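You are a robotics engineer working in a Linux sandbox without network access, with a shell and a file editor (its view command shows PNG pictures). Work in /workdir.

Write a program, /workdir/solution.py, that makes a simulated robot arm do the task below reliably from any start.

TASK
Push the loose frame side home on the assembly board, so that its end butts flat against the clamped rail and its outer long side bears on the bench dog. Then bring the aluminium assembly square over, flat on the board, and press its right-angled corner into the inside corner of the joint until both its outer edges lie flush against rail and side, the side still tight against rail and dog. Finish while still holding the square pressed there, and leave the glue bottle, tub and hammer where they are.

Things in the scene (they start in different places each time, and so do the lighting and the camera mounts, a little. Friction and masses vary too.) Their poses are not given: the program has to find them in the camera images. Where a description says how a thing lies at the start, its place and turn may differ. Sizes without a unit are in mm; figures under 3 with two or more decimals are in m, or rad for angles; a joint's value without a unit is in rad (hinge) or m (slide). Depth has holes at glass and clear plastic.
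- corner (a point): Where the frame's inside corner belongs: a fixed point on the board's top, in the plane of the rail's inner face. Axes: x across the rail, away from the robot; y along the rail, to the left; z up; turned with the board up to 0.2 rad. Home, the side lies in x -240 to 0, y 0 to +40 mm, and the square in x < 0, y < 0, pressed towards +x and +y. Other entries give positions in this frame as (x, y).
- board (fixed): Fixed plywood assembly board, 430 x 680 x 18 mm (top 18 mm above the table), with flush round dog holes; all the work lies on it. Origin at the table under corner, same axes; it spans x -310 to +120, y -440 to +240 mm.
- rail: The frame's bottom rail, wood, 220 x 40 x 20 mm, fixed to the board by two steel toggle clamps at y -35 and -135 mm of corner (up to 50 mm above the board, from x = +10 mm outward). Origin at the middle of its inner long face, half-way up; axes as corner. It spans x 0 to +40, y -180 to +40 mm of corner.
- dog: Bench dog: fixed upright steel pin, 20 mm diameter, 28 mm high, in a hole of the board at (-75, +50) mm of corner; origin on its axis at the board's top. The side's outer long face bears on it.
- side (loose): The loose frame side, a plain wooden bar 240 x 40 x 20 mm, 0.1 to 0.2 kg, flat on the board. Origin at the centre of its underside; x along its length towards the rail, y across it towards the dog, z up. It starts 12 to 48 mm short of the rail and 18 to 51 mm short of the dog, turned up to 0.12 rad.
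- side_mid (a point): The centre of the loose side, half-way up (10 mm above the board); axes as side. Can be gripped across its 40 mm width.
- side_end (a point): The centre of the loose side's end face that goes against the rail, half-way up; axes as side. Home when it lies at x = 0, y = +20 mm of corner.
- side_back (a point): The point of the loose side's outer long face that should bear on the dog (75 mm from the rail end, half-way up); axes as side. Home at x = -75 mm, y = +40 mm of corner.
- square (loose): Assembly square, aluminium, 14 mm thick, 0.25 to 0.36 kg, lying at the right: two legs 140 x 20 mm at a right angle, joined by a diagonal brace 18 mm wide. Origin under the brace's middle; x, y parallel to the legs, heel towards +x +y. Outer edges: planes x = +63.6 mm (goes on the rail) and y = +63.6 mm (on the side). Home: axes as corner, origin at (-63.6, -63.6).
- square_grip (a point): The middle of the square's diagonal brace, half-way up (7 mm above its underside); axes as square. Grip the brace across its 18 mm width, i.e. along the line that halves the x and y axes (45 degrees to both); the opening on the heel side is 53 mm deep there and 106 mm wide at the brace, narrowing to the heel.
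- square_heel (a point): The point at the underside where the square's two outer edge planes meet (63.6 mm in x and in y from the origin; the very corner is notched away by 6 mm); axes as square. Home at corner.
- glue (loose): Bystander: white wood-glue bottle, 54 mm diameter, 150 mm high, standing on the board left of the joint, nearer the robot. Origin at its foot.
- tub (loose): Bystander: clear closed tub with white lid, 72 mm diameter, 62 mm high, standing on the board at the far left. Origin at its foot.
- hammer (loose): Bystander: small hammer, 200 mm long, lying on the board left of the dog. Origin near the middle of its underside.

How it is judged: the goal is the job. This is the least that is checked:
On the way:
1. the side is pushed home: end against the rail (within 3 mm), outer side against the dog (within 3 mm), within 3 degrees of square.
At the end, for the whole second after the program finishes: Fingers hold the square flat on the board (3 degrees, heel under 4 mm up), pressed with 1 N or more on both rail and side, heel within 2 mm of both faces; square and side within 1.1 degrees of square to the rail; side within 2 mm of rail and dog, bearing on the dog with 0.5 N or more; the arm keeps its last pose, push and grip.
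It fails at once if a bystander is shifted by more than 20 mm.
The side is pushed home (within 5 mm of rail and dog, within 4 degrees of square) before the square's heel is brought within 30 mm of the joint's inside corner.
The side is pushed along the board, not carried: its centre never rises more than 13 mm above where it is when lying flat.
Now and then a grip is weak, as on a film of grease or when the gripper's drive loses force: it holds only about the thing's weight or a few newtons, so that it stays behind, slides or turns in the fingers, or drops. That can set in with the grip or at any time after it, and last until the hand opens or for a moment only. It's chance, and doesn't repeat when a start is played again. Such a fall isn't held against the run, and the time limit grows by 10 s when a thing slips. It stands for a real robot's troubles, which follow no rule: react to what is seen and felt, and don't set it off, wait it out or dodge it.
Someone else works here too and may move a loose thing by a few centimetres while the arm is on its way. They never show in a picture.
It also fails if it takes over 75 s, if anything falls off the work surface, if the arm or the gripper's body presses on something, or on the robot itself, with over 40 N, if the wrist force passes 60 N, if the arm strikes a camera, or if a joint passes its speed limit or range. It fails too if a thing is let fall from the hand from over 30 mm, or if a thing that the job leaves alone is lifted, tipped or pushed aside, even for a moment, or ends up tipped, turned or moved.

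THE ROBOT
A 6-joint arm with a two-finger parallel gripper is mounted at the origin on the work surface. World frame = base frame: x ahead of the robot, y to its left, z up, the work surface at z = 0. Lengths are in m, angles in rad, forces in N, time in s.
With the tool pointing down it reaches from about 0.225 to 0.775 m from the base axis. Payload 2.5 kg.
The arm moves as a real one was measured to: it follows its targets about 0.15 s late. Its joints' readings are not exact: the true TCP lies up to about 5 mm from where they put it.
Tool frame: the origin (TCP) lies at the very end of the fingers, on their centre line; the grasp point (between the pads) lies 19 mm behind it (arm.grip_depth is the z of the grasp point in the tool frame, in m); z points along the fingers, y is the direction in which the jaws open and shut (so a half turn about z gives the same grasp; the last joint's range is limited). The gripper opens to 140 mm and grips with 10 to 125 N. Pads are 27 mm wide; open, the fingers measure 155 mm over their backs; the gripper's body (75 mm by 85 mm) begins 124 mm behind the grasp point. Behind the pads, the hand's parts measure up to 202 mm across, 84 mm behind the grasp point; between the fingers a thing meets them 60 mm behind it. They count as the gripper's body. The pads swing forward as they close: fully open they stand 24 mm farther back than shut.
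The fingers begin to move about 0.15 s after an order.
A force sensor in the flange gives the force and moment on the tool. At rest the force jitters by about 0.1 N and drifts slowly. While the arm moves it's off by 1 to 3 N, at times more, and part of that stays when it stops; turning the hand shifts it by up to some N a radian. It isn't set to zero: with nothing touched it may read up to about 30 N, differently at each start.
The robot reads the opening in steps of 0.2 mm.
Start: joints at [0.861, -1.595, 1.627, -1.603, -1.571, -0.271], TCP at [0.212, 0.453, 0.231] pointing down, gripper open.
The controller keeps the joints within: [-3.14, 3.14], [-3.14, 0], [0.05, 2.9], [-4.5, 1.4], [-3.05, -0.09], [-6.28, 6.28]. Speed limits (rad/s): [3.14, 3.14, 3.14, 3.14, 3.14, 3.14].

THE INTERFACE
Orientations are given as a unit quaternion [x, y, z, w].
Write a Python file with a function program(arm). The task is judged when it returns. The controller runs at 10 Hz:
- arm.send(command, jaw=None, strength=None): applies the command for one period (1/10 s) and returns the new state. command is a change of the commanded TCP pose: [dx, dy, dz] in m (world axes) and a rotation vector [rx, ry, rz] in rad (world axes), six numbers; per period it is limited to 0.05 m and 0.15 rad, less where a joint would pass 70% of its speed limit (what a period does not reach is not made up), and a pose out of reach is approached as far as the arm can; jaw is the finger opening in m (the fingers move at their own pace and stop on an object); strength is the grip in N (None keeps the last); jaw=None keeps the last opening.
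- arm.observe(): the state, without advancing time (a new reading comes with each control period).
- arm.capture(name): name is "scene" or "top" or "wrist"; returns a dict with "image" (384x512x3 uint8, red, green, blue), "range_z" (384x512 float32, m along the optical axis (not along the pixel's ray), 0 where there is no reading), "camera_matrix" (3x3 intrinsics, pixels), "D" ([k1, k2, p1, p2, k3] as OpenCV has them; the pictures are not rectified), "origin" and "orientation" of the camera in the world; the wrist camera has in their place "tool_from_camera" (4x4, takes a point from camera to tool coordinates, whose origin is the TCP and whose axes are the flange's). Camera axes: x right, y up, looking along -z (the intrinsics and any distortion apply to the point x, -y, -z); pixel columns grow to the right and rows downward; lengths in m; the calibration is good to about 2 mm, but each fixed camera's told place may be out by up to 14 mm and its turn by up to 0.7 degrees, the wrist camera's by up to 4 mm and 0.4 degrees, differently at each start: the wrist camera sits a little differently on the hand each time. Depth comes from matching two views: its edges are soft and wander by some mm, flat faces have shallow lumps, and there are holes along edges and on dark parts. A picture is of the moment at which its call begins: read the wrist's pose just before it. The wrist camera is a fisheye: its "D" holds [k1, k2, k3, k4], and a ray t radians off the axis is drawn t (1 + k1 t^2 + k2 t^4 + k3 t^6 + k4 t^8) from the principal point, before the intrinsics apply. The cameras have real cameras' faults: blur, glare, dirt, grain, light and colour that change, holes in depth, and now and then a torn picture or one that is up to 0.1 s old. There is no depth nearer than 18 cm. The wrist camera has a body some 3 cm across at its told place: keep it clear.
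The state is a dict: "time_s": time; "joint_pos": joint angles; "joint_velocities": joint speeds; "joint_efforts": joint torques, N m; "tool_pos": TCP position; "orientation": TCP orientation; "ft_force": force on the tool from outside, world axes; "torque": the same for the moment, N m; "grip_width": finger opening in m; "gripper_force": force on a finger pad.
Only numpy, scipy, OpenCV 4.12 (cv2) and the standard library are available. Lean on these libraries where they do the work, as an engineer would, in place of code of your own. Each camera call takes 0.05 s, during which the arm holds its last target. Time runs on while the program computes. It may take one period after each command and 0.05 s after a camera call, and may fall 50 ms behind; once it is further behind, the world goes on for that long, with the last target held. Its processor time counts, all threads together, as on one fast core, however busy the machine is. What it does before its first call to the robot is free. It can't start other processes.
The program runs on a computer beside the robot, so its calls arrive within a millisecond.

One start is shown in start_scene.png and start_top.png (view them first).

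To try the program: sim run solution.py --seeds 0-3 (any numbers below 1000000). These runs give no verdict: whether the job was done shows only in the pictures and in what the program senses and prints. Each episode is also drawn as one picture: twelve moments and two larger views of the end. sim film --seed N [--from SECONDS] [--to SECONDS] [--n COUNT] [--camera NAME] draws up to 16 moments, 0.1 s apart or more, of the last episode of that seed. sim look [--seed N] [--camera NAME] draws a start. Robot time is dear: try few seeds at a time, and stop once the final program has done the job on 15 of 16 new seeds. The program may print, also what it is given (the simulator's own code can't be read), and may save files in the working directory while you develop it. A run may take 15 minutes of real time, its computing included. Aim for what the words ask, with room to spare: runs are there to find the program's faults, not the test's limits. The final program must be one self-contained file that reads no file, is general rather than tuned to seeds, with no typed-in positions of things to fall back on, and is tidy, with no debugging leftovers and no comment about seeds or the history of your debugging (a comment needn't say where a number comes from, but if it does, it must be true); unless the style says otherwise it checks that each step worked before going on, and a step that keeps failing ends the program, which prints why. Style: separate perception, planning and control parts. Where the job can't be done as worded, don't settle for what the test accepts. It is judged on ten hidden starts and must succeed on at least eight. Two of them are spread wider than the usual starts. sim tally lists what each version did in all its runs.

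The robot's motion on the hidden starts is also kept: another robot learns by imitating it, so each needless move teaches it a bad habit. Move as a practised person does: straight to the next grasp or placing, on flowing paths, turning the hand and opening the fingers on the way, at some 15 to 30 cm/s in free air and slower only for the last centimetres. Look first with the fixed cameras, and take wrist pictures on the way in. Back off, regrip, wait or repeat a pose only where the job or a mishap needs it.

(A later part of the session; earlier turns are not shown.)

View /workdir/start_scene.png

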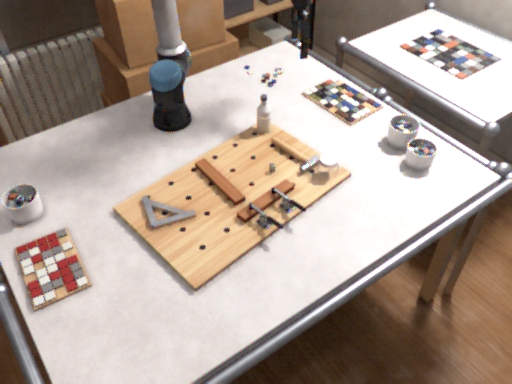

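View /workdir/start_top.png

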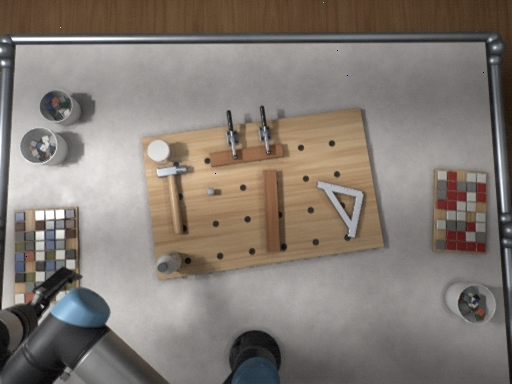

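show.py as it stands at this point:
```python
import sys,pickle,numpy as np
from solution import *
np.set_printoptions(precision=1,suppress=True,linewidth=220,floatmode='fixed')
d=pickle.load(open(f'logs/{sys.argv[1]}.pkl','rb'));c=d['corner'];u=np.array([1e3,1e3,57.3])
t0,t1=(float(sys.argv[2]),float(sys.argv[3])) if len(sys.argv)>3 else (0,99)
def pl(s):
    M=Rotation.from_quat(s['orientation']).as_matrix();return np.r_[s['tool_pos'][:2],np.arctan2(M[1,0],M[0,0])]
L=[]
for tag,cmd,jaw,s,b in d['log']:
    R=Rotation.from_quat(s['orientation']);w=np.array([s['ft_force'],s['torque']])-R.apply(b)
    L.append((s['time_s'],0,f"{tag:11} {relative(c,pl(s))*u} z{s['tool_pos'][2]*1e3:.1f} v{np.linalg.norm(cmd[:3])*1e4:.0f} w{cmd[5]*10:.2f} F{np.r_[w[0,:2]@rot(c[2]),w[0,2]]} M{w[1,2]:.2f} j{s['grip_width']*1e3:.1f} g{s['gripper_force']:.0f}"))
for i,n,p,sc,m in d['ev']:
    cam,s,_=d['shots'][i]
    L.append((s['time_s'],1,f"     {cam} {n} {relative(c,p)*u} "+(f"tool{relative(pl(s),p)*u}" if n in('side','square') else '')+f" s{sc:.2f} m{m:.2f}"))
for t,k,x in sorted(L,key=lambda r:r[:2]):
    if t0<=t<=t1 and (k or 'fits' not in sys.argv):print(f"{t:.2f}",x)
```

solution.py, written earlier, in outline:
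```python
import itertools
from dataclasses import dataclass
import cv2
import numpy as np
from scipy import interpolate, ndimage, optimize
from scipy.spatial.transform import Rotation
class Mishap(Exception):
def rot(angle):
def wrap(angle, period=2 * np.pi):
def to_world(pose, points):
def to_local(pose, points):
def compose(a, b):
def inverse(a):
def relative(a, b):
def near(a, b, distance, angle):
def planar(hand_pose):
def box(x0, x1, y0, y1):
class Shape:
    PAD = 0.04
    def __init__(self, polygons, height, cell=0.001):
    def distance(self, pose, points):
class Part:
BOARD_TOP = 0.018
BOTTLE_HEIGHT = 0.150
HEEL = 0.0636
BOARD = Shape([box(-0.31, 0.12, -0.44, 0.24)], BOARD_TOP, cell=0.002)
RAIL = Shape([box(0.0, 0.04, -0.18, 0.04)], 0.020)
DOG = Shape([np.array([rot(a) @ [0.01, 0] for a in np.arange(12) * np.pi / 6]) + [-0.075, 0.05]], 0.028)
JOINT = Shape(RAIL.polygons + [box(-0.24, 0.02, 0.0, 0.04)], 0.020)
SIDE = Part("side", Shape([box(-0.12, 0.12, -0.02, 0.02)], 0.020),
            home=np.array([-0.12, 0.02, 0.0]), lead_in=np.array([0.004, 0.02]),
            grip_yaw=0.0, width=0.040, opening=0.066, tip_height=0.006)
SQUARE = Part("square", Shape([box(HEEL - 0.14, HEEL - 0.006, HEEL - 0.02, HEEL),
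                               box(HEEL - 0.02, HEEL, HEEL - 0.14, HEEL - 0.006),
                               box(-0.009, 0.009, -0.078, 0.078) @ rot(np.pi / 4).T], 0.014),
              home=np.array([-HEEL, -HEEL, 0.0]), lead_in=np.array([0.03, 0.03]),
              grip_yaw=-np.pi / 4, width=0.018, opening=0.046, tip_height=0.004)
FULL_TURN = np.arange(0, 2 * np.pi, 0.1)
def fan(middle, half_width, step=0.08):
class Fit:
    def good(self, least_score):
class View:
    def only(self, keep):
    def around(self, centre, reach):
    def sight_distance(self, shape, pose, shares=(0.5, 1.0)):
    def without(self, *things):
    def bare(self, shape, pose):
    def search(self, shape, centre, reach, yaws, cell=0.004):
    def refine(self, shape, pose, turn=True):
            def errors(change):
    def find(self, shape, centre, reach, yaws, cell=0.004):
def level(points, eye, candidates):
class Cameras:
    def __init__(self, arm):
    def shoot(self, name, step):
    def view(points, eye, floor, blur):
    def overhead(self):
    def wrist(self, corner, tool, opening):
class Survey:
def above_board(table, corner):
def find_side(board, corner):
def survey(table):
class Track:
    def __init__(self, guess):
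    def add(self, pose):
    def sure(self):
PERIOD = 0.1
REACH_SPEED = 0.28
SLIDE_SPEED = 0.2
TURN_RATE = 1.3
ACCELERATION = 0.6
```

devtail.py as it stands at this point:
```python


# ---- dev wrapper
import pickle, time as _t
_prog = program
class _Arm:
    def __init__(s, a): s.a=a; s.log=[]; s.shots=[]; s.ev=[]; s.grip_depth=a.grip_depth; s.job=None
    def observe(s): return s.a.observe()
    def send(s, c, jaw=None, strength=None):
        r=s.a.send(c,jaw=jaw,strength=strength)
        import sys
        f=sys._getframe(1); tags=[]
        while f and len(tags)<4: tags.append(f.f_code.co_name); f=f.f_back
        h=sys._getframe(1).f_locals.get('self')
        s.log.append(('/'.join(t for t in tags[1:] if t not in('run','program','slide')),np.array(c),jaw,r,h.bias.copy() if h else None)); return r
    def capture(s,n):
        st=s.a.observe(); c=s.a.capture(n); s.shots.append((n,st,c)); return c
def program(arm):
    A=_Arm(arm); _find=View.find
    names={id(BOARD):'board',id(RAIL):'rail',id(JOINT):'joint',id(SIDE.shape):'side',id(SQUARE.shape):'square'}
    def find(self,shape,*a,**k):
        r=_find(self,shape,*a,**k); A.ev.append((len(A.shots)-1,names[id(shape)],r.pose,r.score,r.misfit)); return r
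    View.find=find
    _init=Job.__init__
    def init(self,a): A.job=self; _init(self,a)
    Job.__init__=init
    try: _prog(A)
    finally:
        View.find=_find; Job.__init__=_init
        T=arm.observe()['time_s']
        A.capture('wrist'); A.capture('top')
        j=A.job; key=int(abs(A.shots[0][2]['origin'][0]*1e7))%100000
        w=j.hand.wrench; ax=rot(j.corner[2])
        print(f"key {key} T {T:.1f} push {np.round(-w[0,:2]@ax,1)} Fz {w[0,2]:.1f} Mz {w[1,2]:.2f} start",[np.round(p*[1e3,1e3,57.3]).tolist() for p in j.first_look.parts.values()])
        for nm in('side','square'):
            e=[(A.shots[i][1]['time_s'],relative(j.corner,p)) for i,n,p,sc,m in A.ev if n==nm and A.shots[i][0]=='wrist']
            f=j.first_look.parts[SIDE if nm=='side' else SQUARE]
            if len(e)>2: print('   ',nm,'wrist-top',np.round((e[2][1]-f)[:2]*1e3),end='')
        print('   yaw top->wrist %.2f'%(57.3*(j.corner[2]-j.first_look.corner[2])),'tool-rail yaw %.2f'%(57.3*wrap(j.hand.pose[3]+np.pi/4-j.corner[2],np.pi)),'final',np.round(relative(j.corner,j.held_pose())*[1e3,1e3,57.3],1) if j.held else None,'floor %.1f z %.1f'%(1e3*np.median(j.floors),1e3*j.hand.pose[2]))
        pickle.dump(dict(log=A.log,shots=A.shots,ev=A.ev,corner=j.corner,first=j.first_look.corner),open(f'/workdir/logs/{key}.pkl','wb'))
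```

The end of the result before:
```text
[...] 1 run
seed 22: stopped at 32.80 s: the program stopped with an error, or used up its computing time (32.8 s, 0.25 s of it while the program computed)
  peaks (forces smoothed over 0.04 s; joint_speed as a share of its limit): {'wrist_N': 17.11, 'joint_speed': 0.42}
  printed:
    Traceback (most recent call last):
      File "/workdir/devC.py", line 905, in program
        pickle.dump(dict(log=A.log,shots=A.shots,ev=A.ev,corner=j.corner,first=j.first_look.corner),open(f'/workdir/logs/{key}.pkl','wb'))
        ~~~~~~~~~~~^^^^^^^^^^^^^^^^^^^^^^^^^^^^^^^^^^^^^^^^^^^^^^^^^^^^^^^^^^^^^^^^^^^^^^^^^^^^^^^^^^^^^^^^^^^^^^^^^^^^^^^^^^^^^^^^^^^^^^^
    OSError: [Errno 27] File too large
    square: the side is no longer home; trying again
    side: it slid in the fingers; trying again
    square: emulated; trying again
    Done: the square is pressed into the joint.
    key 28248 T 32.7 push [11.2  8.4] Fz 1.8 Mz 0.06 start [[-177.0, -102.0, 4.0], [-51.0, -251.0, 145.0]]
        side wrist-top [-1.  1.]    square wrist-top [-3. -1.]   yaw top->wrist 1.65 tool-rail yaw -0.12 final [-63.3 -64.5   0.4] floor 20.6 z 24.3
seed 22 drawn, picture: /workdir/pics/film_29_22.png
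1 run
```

```bash
cd /workdir; rm -f logs/28248.pkl; python3 show.py 52742 2.6 5.6; sed -i "s/s.shots.append((n,st,c))/s.shots.append((n,st,{**c,'image':None,'range_z':c['range_z'].astype(np.float16) if n=='top' else None}))/" devtail.py; python3 - <<'E'
s=open('/workdir/devC.py').read()
open('/workdir/devC.py','w').write(s[:s.index('\n\n# ---- dev wrapper')]+open('/workdir/devtail.py').read())
E
sim run devC.py --seeds 22; python3 show.py 28248 13 24 | grep -v 'press/'
```

View /workdir/pics/film_29_22.png

```text
2.61 reach/take  [-207.1  -28.4    5.2] z120.5 v243 w-0.60 F[-0.5 -1.5 -0.1] M0.04 j65.9 g0
2.71 reach/take  [-192.2  -45.3    1.8] z111.7 v242 w-0.55 F[-0.1 -1.1 -0.4] M0.04 j65.9 g0
2.71      wrist rail [-2.5  3.4  0.5]  s0.22 m0.10
2.71      wrist side [-156.5  -62.3   -5.2] tool[ 35.1 -18.2  -7.0] s0.75 m0.06
2.86 reach/take  [-175.1  -65.2   -2.1] z97.3 v203 w-0.30 F[-0.6 -0.8  0.0] M0.05 j65.9 g0
2.86      wrist rail [-1.3  3.3  0.1]  s0.28 m0.12
2.86      wrist side [-156.4  -62.8   -5.2] tool[18.5  3.1 -3.1] s0.81 m0.08
3.01 reach/take  [-164.8  -77.4   -4.2] z82.9 v161 w-0.11 F[-0.7  0.2  0.1] M0.02 j65.9 g0
3.11 reach/take  [-160.5  -82.3   -4.9] z71.7 v122 w-0.02 F[-0.2 -0.5 -0.1] M0.03 j65.9 g0
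3.11      wrist rail [-1.4  4.3  0.1]  s0.40 m0.10
3.11      wrist side [-156.1  -63.3   -5.2] tool[ 2.8 19.4 -0.3] s0.68 m0.08
3.26 reach/take  [-157.8  -85.9   -5.3] z56.6 v91 w0.01 F[ 0.7 -0.5  0.3] M0.01 j65.9 g0
3.36 reach/take  [-157.0  -86.8   -5.4] z48.7 v68 w0.01 F[ 0.8 -0.9 -0.1] M-0.01 j65.9 g0
3.36      wrist rail [-1.2  3.6  0.1]  s0.37 m0.10
3.36      wrist side [-156.1  -63.5   -5.0] tool[-1.3 23.3  0.4] s0.63 m0.07
3.51 take        [-157.0  -87.3   -5.4] z41.0 v108 w-0.01 F[-0.4  0.2 -1.7] M0.00 j65.9 g0
3.61 reach/take  [-157.0  -87.0   -5.4] z45.2 v26 w0.00 F[-0.6  0.2 -0.9] M0.01 j65.9 g0
3.71 reach/take  [-157.0  -86.9   -5.4] z49.9 v77 w0.00 F[-0.2 -0.3 -0.9] M0.01 j65.9 g0
3.71      wrist rail [-1.3  3.3  0.1]  s0.37 m0.10
3.71      wrist side [-156.2  -63.5   -5.0] tool[-1.5 23.4  0.4] s0.63 m0.08
3.86 reach/take  [-156.9  -86.5   -5.4] z57.8 v92 w0.01 F[-0.6 -0.8 -1.5] M0.01 j65.9 g0
3.86      wrist rail [-1.3  2.4  0.1]  s0.40 m0.10
3.86      wrist side [-156.4  -63.5   -5.0] tool[-1.6 23.0  0.4] s0.65 m0.08
4.01 reach/take  [-156.8  -83.2   -5.3] z66.0 v116 w0.03 F[-0.2 -1.1  0.9] M-0.00 j65.9 g0
4.11 reach/take  [-156.6  -77.3   -5.3] z71.3 v68 w0.02 F[ 0.5 -0.5  0.9] M-0.00 j65.9 g0
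4.11      wrist rail [-1.6  2.9  0.3]  s0.44 m0.09
4.11      wrist side [-157.0  -63.1   -5.2] tool[-1.7 14.1  0.0] s0.71 m0.08
4.26 reach/take  [-156.2  -69.4   -5.1] z75.7 v52 w0.01 F[0.4 0.6 1.0] M0.02 j65.9 g0
4.36 reach/take  [-156.1  -66.4   -5.1] z73.3 v105 w0.00 F[0.3 0.8 1.2] M-0.00 j65.9 g0
4.36      wrist rail [-1.1  2.7  0.1]  s0.43 m0.09
4.36      wrist side [-156.1  -63.0   -5.4] tool[-0.3  3.3 -0.3] s0.72 m0.08
4.51 reach/take  [-156.3  -64.2   -5.0] z63.8 v108 w-0.01 F[0.7 0.1 0.5] M0.00 j65.9 g0
4.61 reach/take  [-156.2  -63.7   -5.1] z55.8 v81 w-0.01 F[-0.7  0.5 -0.4] M0.00 j65.9 g0
4.61      wrist rail [-0.9  3.2  0.0]  s0.36 m0.10
4.61      wrist side [-156.2  -63.1   -5.1] tool[-0.0  0.6  0.0] s0.68 m0.08
4.76 reach/take  [-156.4  -63.3   -5.1] z45.4 v62 w-0.00 F[-0.1 -0.0 -0.5] M-0.00 j65.9 g0
4.86 reach/take  [-156.3  -63.2   -5.1] z40.0 v47 w-0.00 F[ 0.3  0.2 -0.5] M-0.01 j65.9 g0
4.96 reach/take  [-156.3  -63.2   -5.2] z35.0 v35 w-0.00 F[-0.2  0.3 -0.1] M-0.01 j65.9 g0
5.06 reach/take  [-156.3  -63.1   -5.2] z31.0 v27 w-0.00 F[-0.4  0.3  0.3] M0.01 j65.9 g0
5.16 grip/take   [-156.3  -63.1   -5.2] z28.0 v0 w0.00 F[ 0.0  0.1 -0.2] M-0.00 j65.9 g0
5.26 grip/take   [-156.3  -63.1   -5.2] z26.8 v0 w0.00 F[-0.2  0.3 -0.2] M-0.00 j56.0 g0
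5.36 grip/take   [-155.8  -63.0   -5.2] z27.0 v0 w0.00 F[-2.1  0.6 11.7] M0.01 j37.4 g51
5.46 grip/take   [-155.8  -63.0   -5.2] z26.9 v0 w0.00 F[-2.4 -0.0  9.6] M0.01 j37.4 g51
5.56 bring       [-155.8  -62.9   -5.2] z26.9 v28 w0.00 F[-4.5 -3.0 10.4] M0.02 j37.4 g51
seed 22: ran (35.22 s, 0.27 s of it while the program computed)
  peaks (forces smoothed over 0.04 s; joint_speed as a share of its limit): {'wrist_N': 16.87, 'joint_speed': 0.42}
  printed:
    square: the side is no longer home; trying again
    side: it slid in the fingers; trying again
    square: emulated; trying again
    Done: the square is pressed into the joint.
    key 28248 T 33.8 push [13.2  7.8] Fz 2.9 Mz 0.03 start [[-177.0, -102.0, 4.0], [-51.0, -251.0, 145.0]]
        side wrist-top [-1.  2.]    square wrist-top [-4. -1.]   yaw top->wrist 1.82 tool-rail yaw -0.26 final [-63.1 -64.1   0.1] floor 20.5 z 24.3
seed 22 drawn, picture: /workdir/pics/film_30_22.png
1 run
13.07 bring       [-109.1 -122.4  144.5] z23.9 v91 w-0.87 F[ 1.3 -1.6  0.0] M0.03 j14.8 g51
13.07      wrist square [-110.7 -122.9    9.7] tool[   1.0    1.3 -134.8] s0.52 m0.08
13.22 bring       [-104.2 -112.9  137.8] z24.0 v93 w-0.32 F[ 1.8 -2.3  1.3] M0.03 j14.8 g51
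13.32 bring       [-100.1 -106.3  135.6] z23.9 v125 w-0.00 F[ 1.5 -1.2  1.1] M-0.02 j14.8 g51
13.32      wrist square [-102.0 -106.7    0.9] tool[   1.1    1.6 -134.8] s0.52 m0.09
13.32      wrist joint [-0.3 -6.7 -0.4]  s0.42 m0.21
13.47 bring       [-92.4 -95.7 134.6] z23.9 v88 w-0.00 F[ 0.8 -0.6  0.4] M-0.01 j14.8 g51
13.57 bring       [-87.1 -90.4 134.4] z24.0 v68 w-0.00 F[-0.0  0.7  1.0] M-0.00 j14.8 g51
13.57      wrist square [-89.1 -90.6  -0.4] tool[   1.2    1.6 -134.9] s0.52 m0.08
13.57      wrist joint [ 0.1 -7.0 -0.4]  s0.43 m0.22
13.72 let_go/let_go [-80.7 -84.9 134.4] z24.0 v0 w0.00 F[-0.1  0.6  3.1] M0.00 j14.8 g51
13.82 let_go/let_go [-79.6 -83.7 134.4] z23.9 v0 w0.00 F[ 0.9  1.7 -0.6] M-0.01 j24.8 g0
13.92 reach/take  [-79.4 -83.4 134.4] z24.0 v29 w-0.00 F[ 1.2  1.3 -1.0] M-0.02 j32.0 g0
14.02 reach/take  [-79.3 -83.3 134.4] z26.3 v87 w0.00 F[ 1.1  1.2 -1.5] M-0.01 j32.0 g0
14.12 reach/take  [-79.4 -83.3 134.4] z32.8 v145 w0.05 F[ 1.6  1.8 -1.8] M-0.02 j32.0 g0
14.22 reach/take  [-79.4 -83.2 134.7] z44.5 v176 w0.26 F[ 0.7  1.4 -0.9] M-0.01 j32.0 g0
14.32 reach/take  [-79.8 -82.7 135.9] z59.6 v135 w0.61 F[ 1.5  1.2 -1.5] M-0.02 j32.0 g0
14.42 reach/take  [-81.3 -81.5 138.7] z73.8 v104 w1.02 F[-0.0  0.3  0.6] M-0.01 j41.9 g0
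14.52 reach/take  [-84.1 -79.5 143.4] z84.8 v78 w1.22 F[-0.4  0.3  0.4] M-0.01 j65.0 g0
14.62 reach/take  [-87.8 -76.7 149.6] z92.5 v64 w1.24 F[-0.2  0.4 -0.4] M-0.01 j65.9 g0
14.72 reach/take  [-91.8 -73.7 156.5] z97.6 v58 w1.25 F[-2.5  0.4 -0.1] M-0.03 j65.9 g0
14.82 reach/take  [-96.0 -70.6 163.5] z100.9 v55 w1.25 F[-2.5  0.8  0.5] M-0.04 j65.9 g0
14.92 reach/take  [-100.2  -67.5  170.7] z103.3 v54 w1.25 F[-3.1 -0.2 -0.8] M-0.05 j65.9 g0
15.02 reach/take  [-104.3  -64.4  177.8] z105.0 v53 w1.25 F[-1.4  1.1 -0.6] M-0.07 j65.9 g0
15.12 reach/take  [-108.5  -61.3 -175.0] z106.4 v53 w1.26 F[-2.2 -0.5  0.7] M-0.06 j65.9 g0
15.22 reach/take  [-112.7  -58.2 -167.8] z107.4 v53 w1.26 F[-1.2 -0.2  0.1] M-0.06 j65.9 g0
15.32 reach/take  [-116.9  -55.0 -160.6] z108.2 v52 w1.26 F[-1.7  1.1  0.1] M-0.08 j65.9 g0
15.42 reach/take  [-121.0  -51.9 -153.4] z108.8 v52 w1.26 F[-2.2 -0.7  1.1] M-0.08 j65.9 g0
15.52 reach/take  [-125.2  -48.8 -146.2] z109.3 v52 w1.26 F[-3.1  1.2  0.5] M-0.09 j65.9 g0
15.62 reach/take  [-129.4  -45.6 -139.0] z109.6 v52 w1.26 F[-2.3  0.3  0.9] M-0.08 j65.9 g0
15.72 reach/take  [-133.5  -42.5 -131.8] z109.9 v52 w1.26 F[-1.9  0.1 -1.0] M-0.08 j65.9 g0
15.82 reach/take  [-137.7  -39.4 -124.6] z110.1 v52 w1.26 F[-1.1  0.3 -1.2] M-0.07 j65.9 g0
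15.92 reach/take  [-141.9  -36.3 -117.4] z110.2 v52 w1.26 F[-2.0  0.4  0.2] M-0.07 j65.9 g0
16.02 reach/take  [-146.1  -33.1 -110.2] z110.3 v52 w1.26 F[-1.6  0.9  0.3] M-0.05 j65.9 g0
16.12 reach/take  [-150.2  -30.0 -103.0] z110.4 v52 w1.26 F[-3.1 -0.7  0.5] M-0.08 j65.9 g0
16.22 reach/take  [-154.4  -26.9  -95.8] z110.4 v52 w1.26 F[-2.5 -1.3 -0.2] M-0.05 j65.9 g0
16.22      wrist rail [ 2.3  1.0 -0.2]  s0.57 m0.13
16.22      wrist side [-144.4   19.3   -0.3] tool[-47.0   5.2  95.6] s0.39 m0.11
16.37 reach/take  [-159.3  -23.2  -87.4] z110.4 v15 w0.36 F[-2.5  0.2  0.2] M-0.04 j65.9 g0
16.37      wrist rail [ 2.2  1.3 -0.2]  s0.63 m0.13
16.37      wrist side [-144.9   19.8   -0.4] tool[-42.2  16.4  87.0] s0.42 m0.11
16.52 reach/take  [-161.4  -21.6  -83.7] z110.3 v28 w0.62 F[-1.9  1.1  0.2] M-0.02 j65.9 g0
16.62 reach/take  [-163.1  -20.1  -80.8] z110.0 v38 w0.88 F[-1.5  1.2 -0.0] M-0.03 j65.9 g0
16.62      wrist rail [ 2.2  1.8 -0.2]  s0.65 m0.12
16.62      wrist side [-145.4   20.1   -0.4] tool[-36.9  23.9  80.4] s0.45 m0.09
16.77 reach/take  [-166.1  -17.4  -75.4] z109.3 v49 w1.14 F[-0.8  0.8  0.9] M-0.03 j65.9 g0
16.87 reach/take  [-168.8  -14.9  -70.4] z108.5 v53 w1.24 F[-1.4 -0.1 -0.3] M-0.02 j65.9 g0
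16.87      wrist rail [ 1.8  1.8 -0.2]  s0.56 m0.12
16.87      wrist side [-145.4   20.3   -0.2] tool[-25.3  33.9  70.2] s0.49 m0.16
17.02 reach/take  [-173.1  -10.8  -62.4] z107.2 v55 w1.24 F[-2.4 -0.8  0.4] M-0.00 j65.9 g0
17.12 reach/take  [-176.1   -7.9  -56.6] z106.1 v54 w1.24 F[-1.8 -0.4  0.4] M-0.00 j65.9 g0
17.12      wrist rail [1.0 1.7 0.0]  s0.47 m0.11
17.12      wrist side [-145.5   20.8   -0.3] tool[-7.1 41.3 56.3] s0.57 m0.14
17.27 reach/take  [-180.6   -3.6  -48.2] z104.6 v54 w1.25 F[-1.6  0.9  0.1] M0.02 j65.9 g0
17.37 reach/take  [-183.7   -0.6  -42.4] z103.4 v54 w1.24 F[-1.8  1.3 -0.8] M0.02 j65.9 g0
17.37      wrist rail [ 0.4 10.3  1.2]  s0.35 m0.11
17.37      wrist side [-148.0   23.0    1.9] tool[10.4 41.5 44.3] s0.62 m0.13
17.52 reach/take  [-188.1    3.7  -34.0] z101.7 v55 w1.25 F[-2.5  0.4 -0.8] M0.03 j65.9 g0
17.62 reach/take  [-191.1    6.7  -28.1] z100.5 v55 w1.25 F[-1.7 -0.5 -0.0] M0.03 j65.9 g0
17.62      wrist rail [-0.0 10.2  1.5]  s0.21 m0.11
17.62      wrist side [-148.1   23.6    1.8] tool[30.0 35.1 29.9] s0.71 m0.13
17.77 reach/take  [-195.5   11.1  -19.6] z98.2 v66 w1.33 F[-1.5 -0.6  1.2] M0.04 j65.9 g0
17.87 reach/take  [-198.8   13.9  -13.6] z95.7 v72 w1.04 F[-3.0  0.3  1.3] M0.07 j65.9 g0
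17.87      wrist rail [-37.2 -31.3  -1.9]  s0.08 m0.44
17.87      wrist side [-147.1   20.7   -0.3] tool[48.7 18.8 13.4] s0.74 m0.07
18.02 reach/take  [-203.1   17.5   -6.2] z89.7 v100 w0.65 F[-3.9  1.1 -0.2] M0.08 j65.9 g0
18.12 reach/take  [-204.9   19.1   -2.8] z82.4 v141 w0.31 F[-3.4  0.4 -0.6] M0.05 j65.9 g0
18.12      wrist rail [-46.7   4.8   5.5]  s0.10 m0.43
18.12      wrist side [-146.9   20.6   -0.4] tool[57.8  4.3  2.4] s0.72 m0.07
18.27 reach/take  [-206.8   20.5    0.1] z68.0 v122 w-0.03 F[-1.1  1.2 -0.4] M0.05 j65.9 g0
18.37 reach/take  [-207.0   20.8    0.5] z58.3 v92 w-0.05 F[ 0.2  0.3 -0.6] M0.03 j65.9 g0
18.37      wrist rail [-39.9  32.0   0.4]  s0.10 m0.44
18.37      wrist side [-145.9   20.5   -0.3] tool[61.0 -0.8 -0.8] s0.77 m0.07
18.52 reach/take  [-207.3   21.0    0.4] z46.3 v69 w-0.04 F[ 0.3 -0.5  0.5] M-0.00 j65.9 g0
18.62 reach/take  [-207.1   21.0    0.2] z40.3 v51 w-0.03 F[-0.2  0.3  0.3] M-0.01 j65.9 g0
18.72 reach/take  [-207.1   21.0    0.1] z34.8 v38 w-0.03 F[ 0.3 -0.1 -0.3] M0.01 j65.9 g0
18.82 reach/take  [-207.0   21.0   -0.1] z30.4 v29 w-0.03 F[ 0.4 -0.2 -0.3] M0.01 j65.9 g0
18.92 grip/take   [-207.0   21.0   -0.3] z27.2 v0 w0.00 F[-0.2 -0.2 -1.0] M-0.00 j65.9 g0
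19.02 grip/take   [-207.0   21.0   -0.3] z25.9 v0 w0.00 F[-0.0 -0.3 -0.6] M0.00 j56.0 g0
19.12 grip/take   [-206.4   20.9   -0.3] z26.0 v0 w0.00 F[-3.8 -0.0 12.2] M0.01 j37.4 g51
19.22 grip/take   [-206.5   20.9   -0.3] z26.0 v0 w0.00 F[-4.0 -0.1 12.8] M0.01 j37.4 g50
19.32 bring       [-206.3   20.8   -0.3] z26.0 v28 w0.00 F[-7.8  0.5 15.5] M0.02 j37.4 g51
19.42 bring       [-204.6   20.3   -0.3] z26.0 v68 w0.02 F[0.8 0.8 3.9] M0.02 j37.4 g50
19.42      wrist side [-158.4   21.3   -0.6] tool[46.2  1.2 -0.3] s0.55 m0.06
19.42      wrist rail [-36.3  30.6  -1.0]  s0.10 m0.29
19.57 bring       [-198.6   18.3   -0.2] z26.2 v102 w0.04 F[ 2.6  0.2 -1.8] M-0.00 j37.4 g49
19.67 bring       [-191.8   16.8   -0.1] z26.3 v72 w0.03 F[ 2.5 -0.3 -1.6] M0.01 j37.4 g49
19.67      wrist side [-150.4   17.8   -0.4] tool[41.3  1.1 -0.3] s0.56 m0.07
19.82 let_go/let_go [-183.2   15.2    0.1] z26.3 v0 w0.00 F[ 2.1 -0.6 -2.1] M0.00 j37.4 g49
19.92 let_go/let_go [-181.5   14.9    0.1] z26.3 v0 w0.00 F[ 1.7 -0.5 -0.5] M-0.01 j47.3 g0
20.02 reach/take  [-181.1   14.9    0.1] z26.5 v27 w-0.00 F[ 1.4 -0.6 -0.9] M-0.01 j54.0 g0
20.12 reach/take  [-181.0   14.9    0.1] z28.6 v81 w-0.00 F[ 1.2 -0.9 -2.0] M-0.01 j54.0 g0
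20.22 reach/take  [-181.0   14.8    0.1] z34.7 v134 w-0.00 F[ 1.9 -0.7 -1.7] M-0.01 j54.0 g0
20.32 reach/take  [-181.0   14.9    0.1] z45.5 v165 w-0.00 F[ 1.9 -0.3 -1.5] M-0.02 j54.0 g0
20.32      wrist rail [-6.2 -5.7  2.8]  s0.15 m0.20
20.32      wrist side [-120.9   16.3   -0.3] tool[60.1  1.3 -0.4] s0.68 m0.08
20.47 reach/take  [-181.7   14.9    0.1] z63.5 v120 w-0.01 F[ 1.8  0.1 -0.9] M-0.03 j54.0 g0
20.47      wrist rail [-0.1  1.8  0.0]  s0.18 m0.13
20.47      wrist side [-121.1   16.1   -0.2] tool[60.7  1.0 -0.3] s0.71 m0.07
20.62 reach/take  [-185.0   15.1    0.1] z75.8 v93 w-0.01 F[ 1.0 -0.5  0.9] M-0.01 j65.9 g0
20.72 reach/take  [-190.9   15.4    0.0] z80.1 v107 w-0.02 F[0.9 0.3 1.0] M-0.00 j65.9 g0
20.72      wrist rail [-3.3  2.4  1.2]  s0.16 m0.15
20.72      wrist side [-120.8   16.5   -0.2] tool[70.2  1.0 -0.2] s0.79 m0.08
20.87 reach/take  [-201.6   16.0   -0.1] z81.3 v75 w-0.01 F[-0.4 -0.2  0.5] M-0.01 j65.9 g0
20.97 reach/take  [-206.1   16.3   -0.1] z77.4 v125 w-0.00 F[-0.8 -0.2  1.2] M-0.01 j65.9 g0
20.97      wrist rail [-36.9  30.9  -1.3]  s0.09 m0.47
20.97      wrist side [-121.8   16.8   -0.3] tool[84.3  0.7 -0.1] s0.73 m0.08
21.12 reach/take  [-209.7   16.5   -0.2] z65.8 v117 w0.00 F[-0.2 -0.3 -0.1] M-0.00 j65.9 g0
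21.22 reach/take  [-210.4   16.6   -0.2] z56.9 v88 w0.00 F[ 0.5 -0.0  0.2] M0.01 j65.9 g0
21.22      wrist rail [-36.1  31.7  -1.5]  s0.10 m0.41
21.22      wrist side [-120.6   16.8   -0.3] tool[89.7  0.5 -0.1] s0.70 m0.07
21.37 reach/take  [-210.9   16.7   -0.2] z45.5 v66 w-0.01 F[ 0.5 -0.3  0.6] M0.01 j65.9 g0
21.47 reach/take  [-210.9   16.8   -0.2] z39.8 v49 w-0.00 F[-0.2 -0.4 -0.3] M0.02 j65.9 g0
21.57 reach/take  [-210.9   16.9   -0.2] z34.5 v37 w-0.00 F[-0.5  0.4 -0.3] M0.02 j65.9 g0
21.67 reach/take  [-210.8   17.0   -0.2] z30.3 v28 w-0.00 F[-0.3  0.1  0.1] M0.01 j65.9 g0
21.77 grip/take   [-210.8   17.1   -0.3] z27.2 v0 w0.00 F[-0.0  0.4 -0.2] M0.00 j65.9 g0
21.87 grip/take   [-210.8   17.1   -0.3] z25.9 v0 w0.00 F[-0.1  0.1 -0.4] M0.00 j56.0 g0
21.97 grip/take   [-210.3   17.0   -0.3] z26.1 v0 w0.00 F[-3.4  0.5 11.0] M0.02 j37.4 g50
22.07 grip/take   [-210.3   17.0   -0.3] z26.0 v0 w0.00 F[-3.3  0.2 12.3] M-0.01 j37.4 g50
22.17 bring       [-210.3   17.1   -0.2] z26.0 v10 w0.03 F[-1.2 -0.8  8.3] M-0.03 j37.4 g50
22.27 bring       [-210.7   17.5   -0.2] z26.1 v10 w0.01 F[ 0.5 -0.4  2.4] M-0.05 j37.4 g50
```

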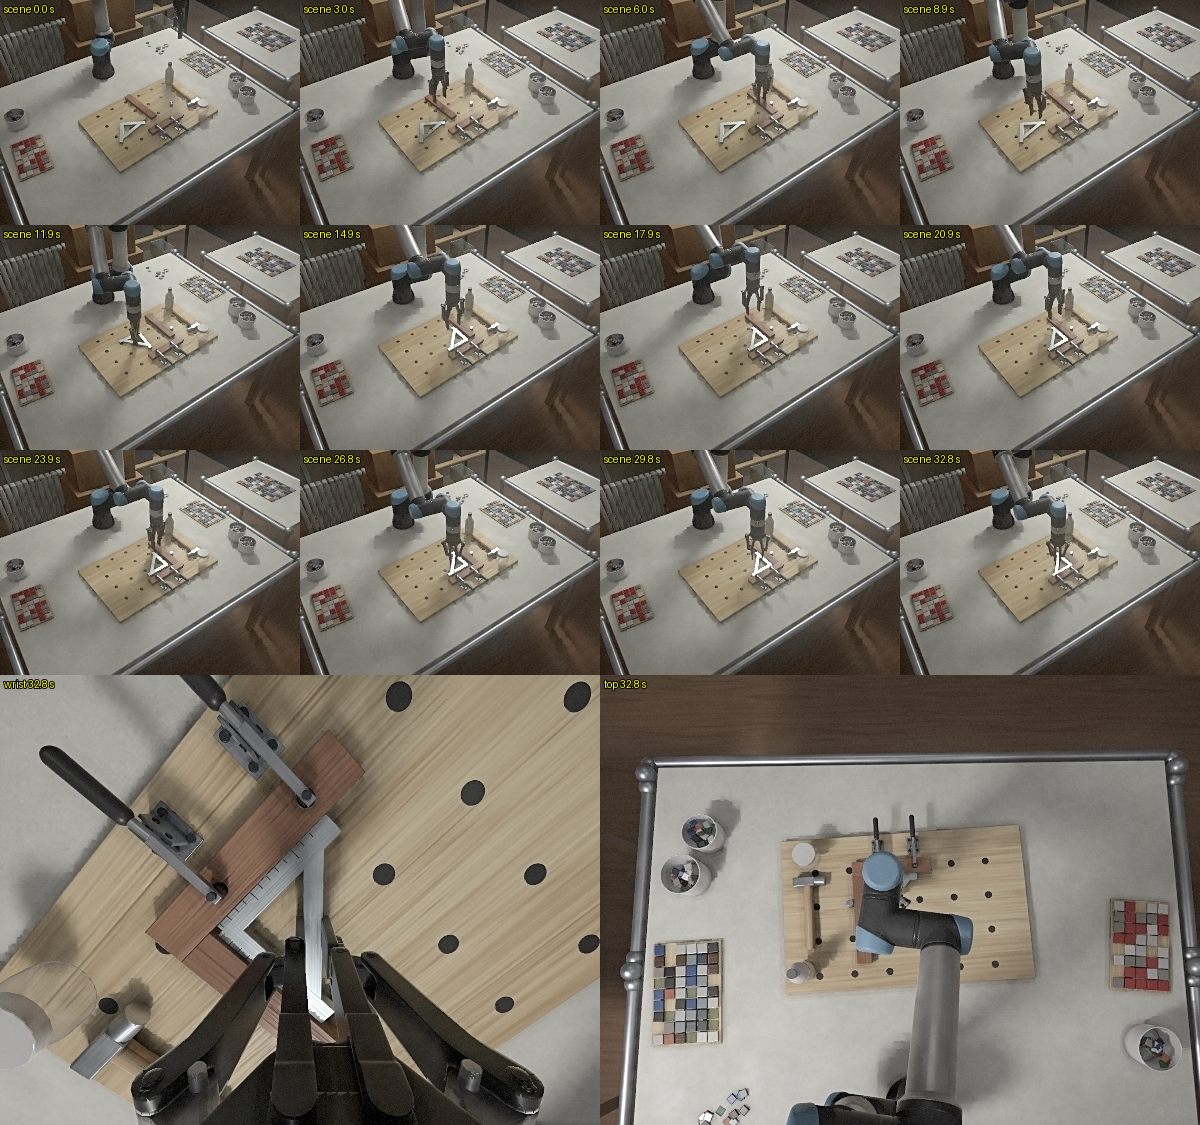

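```bash
cd /workdir; cat > t6.py <<'E'
from solution import *
import pickle,glob
np.set_printoptions(precision=0,suppress=True,linewidth=200)
for f in sorted(glob.glob('logs/[0-9]*.pkl')):
    d=pickle.load(open(f,'rb'));n,s,c=d['shots'][0];c['range_z']=c['range_z'].astype(np.float32)
    class A:
        def observe(_):return s
        def capture(_,n):return c
    r=survey(Cameras(A()).overhead())
    P=np.array([x[3]['tool_pos'] for x in d['log']]);g=np.linalg.norm(P[:,None,:2]-r.tall,axis=2).min(1)
    loc=to_local(r.corner,r.tall)
    print(f[5:],r.corner*[1e3,1e3,57.3],'tall',loc.min(0)*1e3,loc.max(0)*1e3,'gap at grip',(g[P[:,2]<.04].min()*1e3).round(),'min gap below top',(g[P[:,2]<.175].min()*1e3).round(),'scores',[round(e[3],2) for e in d['ev'][:3]], 'maxr %.3f'%np.hypot(*P[:,:2].T).max())
E
python3 t6.py
```

```text
10913.pkl [676.   1.  -8.] tall [-275.  169.] [-221.  221.] gap at grip 177.0 min gap below top 107.0 scores [0.66, 0.75, 0.59] maxr 0.670
22208.pkl [649. 115. -10.] tall [-278.  168.] [-226.  219.] gap at grip 196.0 min gap below top 97.0 scores [0.63, 0.76, 0.64] maxr 0.583
28248.pkl [611. 113.   3.] tall [-279.  154.] [-228.  214.] gap at grip 135.0 min gap below top 135.0 scores [0.63, 0.77, 0.67] maxr 0.598
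36314.pkl [690. -10.  -5.] tall [-275.  175.] [-230.  228.] gap at grip 198.0 min gap below top 152.0 scores [0.63, 0.76, 0.62] maxr 0.720
36589.pkl [559. 158.   9.] tall [-266.  165.] [-220.  220.] gap at grip 196.0 min gap below top 133.0 scores [0.71, 0.72, 0.63] maxr 0.653
43092.pkl [615.  59.  -6.] tall [-282.  158.] [-237.  212.] gap at grip 194.0 min gap below top 141.0 scores [0.71, 0.77, 0.64] maxr 0.593
52742.pkl [664.  75. -10.] tall [-253.  156.] [-203.  208.] gap at grip 169.0 min gap below top 102.0 scores [0.67, 0.75, 0.63] maxr 0.643
54869.pkl [660.  52. -10.] tall [-274.  173.] [-222.  222.] gap at grip 192.0 min gap below top 112.0 scores [0.67, 0.72, 0.66] maxr 0.636
62594.pkl [561. 177.   1.] tall [-340.  149.] [-231.  254.] gap at grip 180.0 min gap below top 122.0 scores [0.69, 0.71, 0.64] maxr 0.610
62770.pkl [664. 169. -11.] tall [-266.  155.] [-220.  209.] gap at grip 178.0 min gap below top 116.0 scores [0.69, 0.76, 0.6] maxr 0.608
656.pkl [644. 131.   2.] tall [-277.  165.] [-229.  218.] gap at grip 189.0 min gap below top 152.0 scores [0.67, 0.78, 0.66] maxr 0.582
69244.pkl [686.  29. -12.] tall [-262.  147.] [-212.  195.] gap at grip 160.0 min gap below top 102.0 scores [0.7, 0.74, 0.67] maxr 0.603
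70888.pkl [598. 171.  -3.] tall [-292.  172.] [-239.  235.] gap at grip 213.0 min gap below top 144.0 scores [0.69, 0.72, 0.65] maxr 0.550
72605.pkl [705. -15.  -2.] tall [-292.  174.] [-249.  226.] gap at grip 218.0 min gap below top 150.0 scores [0.7, 0.72, 0.66] maxr 0.649
78490.pkl [667. 234.  -6.] tall [-293.  158.] [-243.  224.] gap at grip 197.0 min gap below top 95.0 scores [0.61, 0.69, 0.63] maxr 0.622
79667.pkl [658. -35.  -9.] tall [-278.  164.] [-231.  218.] gap at grip 187.0 min gap below top 130.0 scores [0.7, 0.73, 0.64] maxr 0.679
87202.pkl [595. 116.  -4.] tall [-287.  167.] [-240.  215.] gap at grip 201.0 min gap below top 138.0 scores [0.61, 0.75, 0.64] maxr 0.542
90508.pkl [690. 101.  -8.] tall [-293.  154.] [-244.  206.] gap at grip 196.0 min gap below top 133.0 scores [0.67, 0.76, 0.61] maxr 0.667
95242.pkl [621.  38.  10.] tall [-282.  170.] [-234.  222.] gap at grip 202.0 min gap below top 138.0 scores [0.64, 0.74, 0.65] maxr 0.575
```

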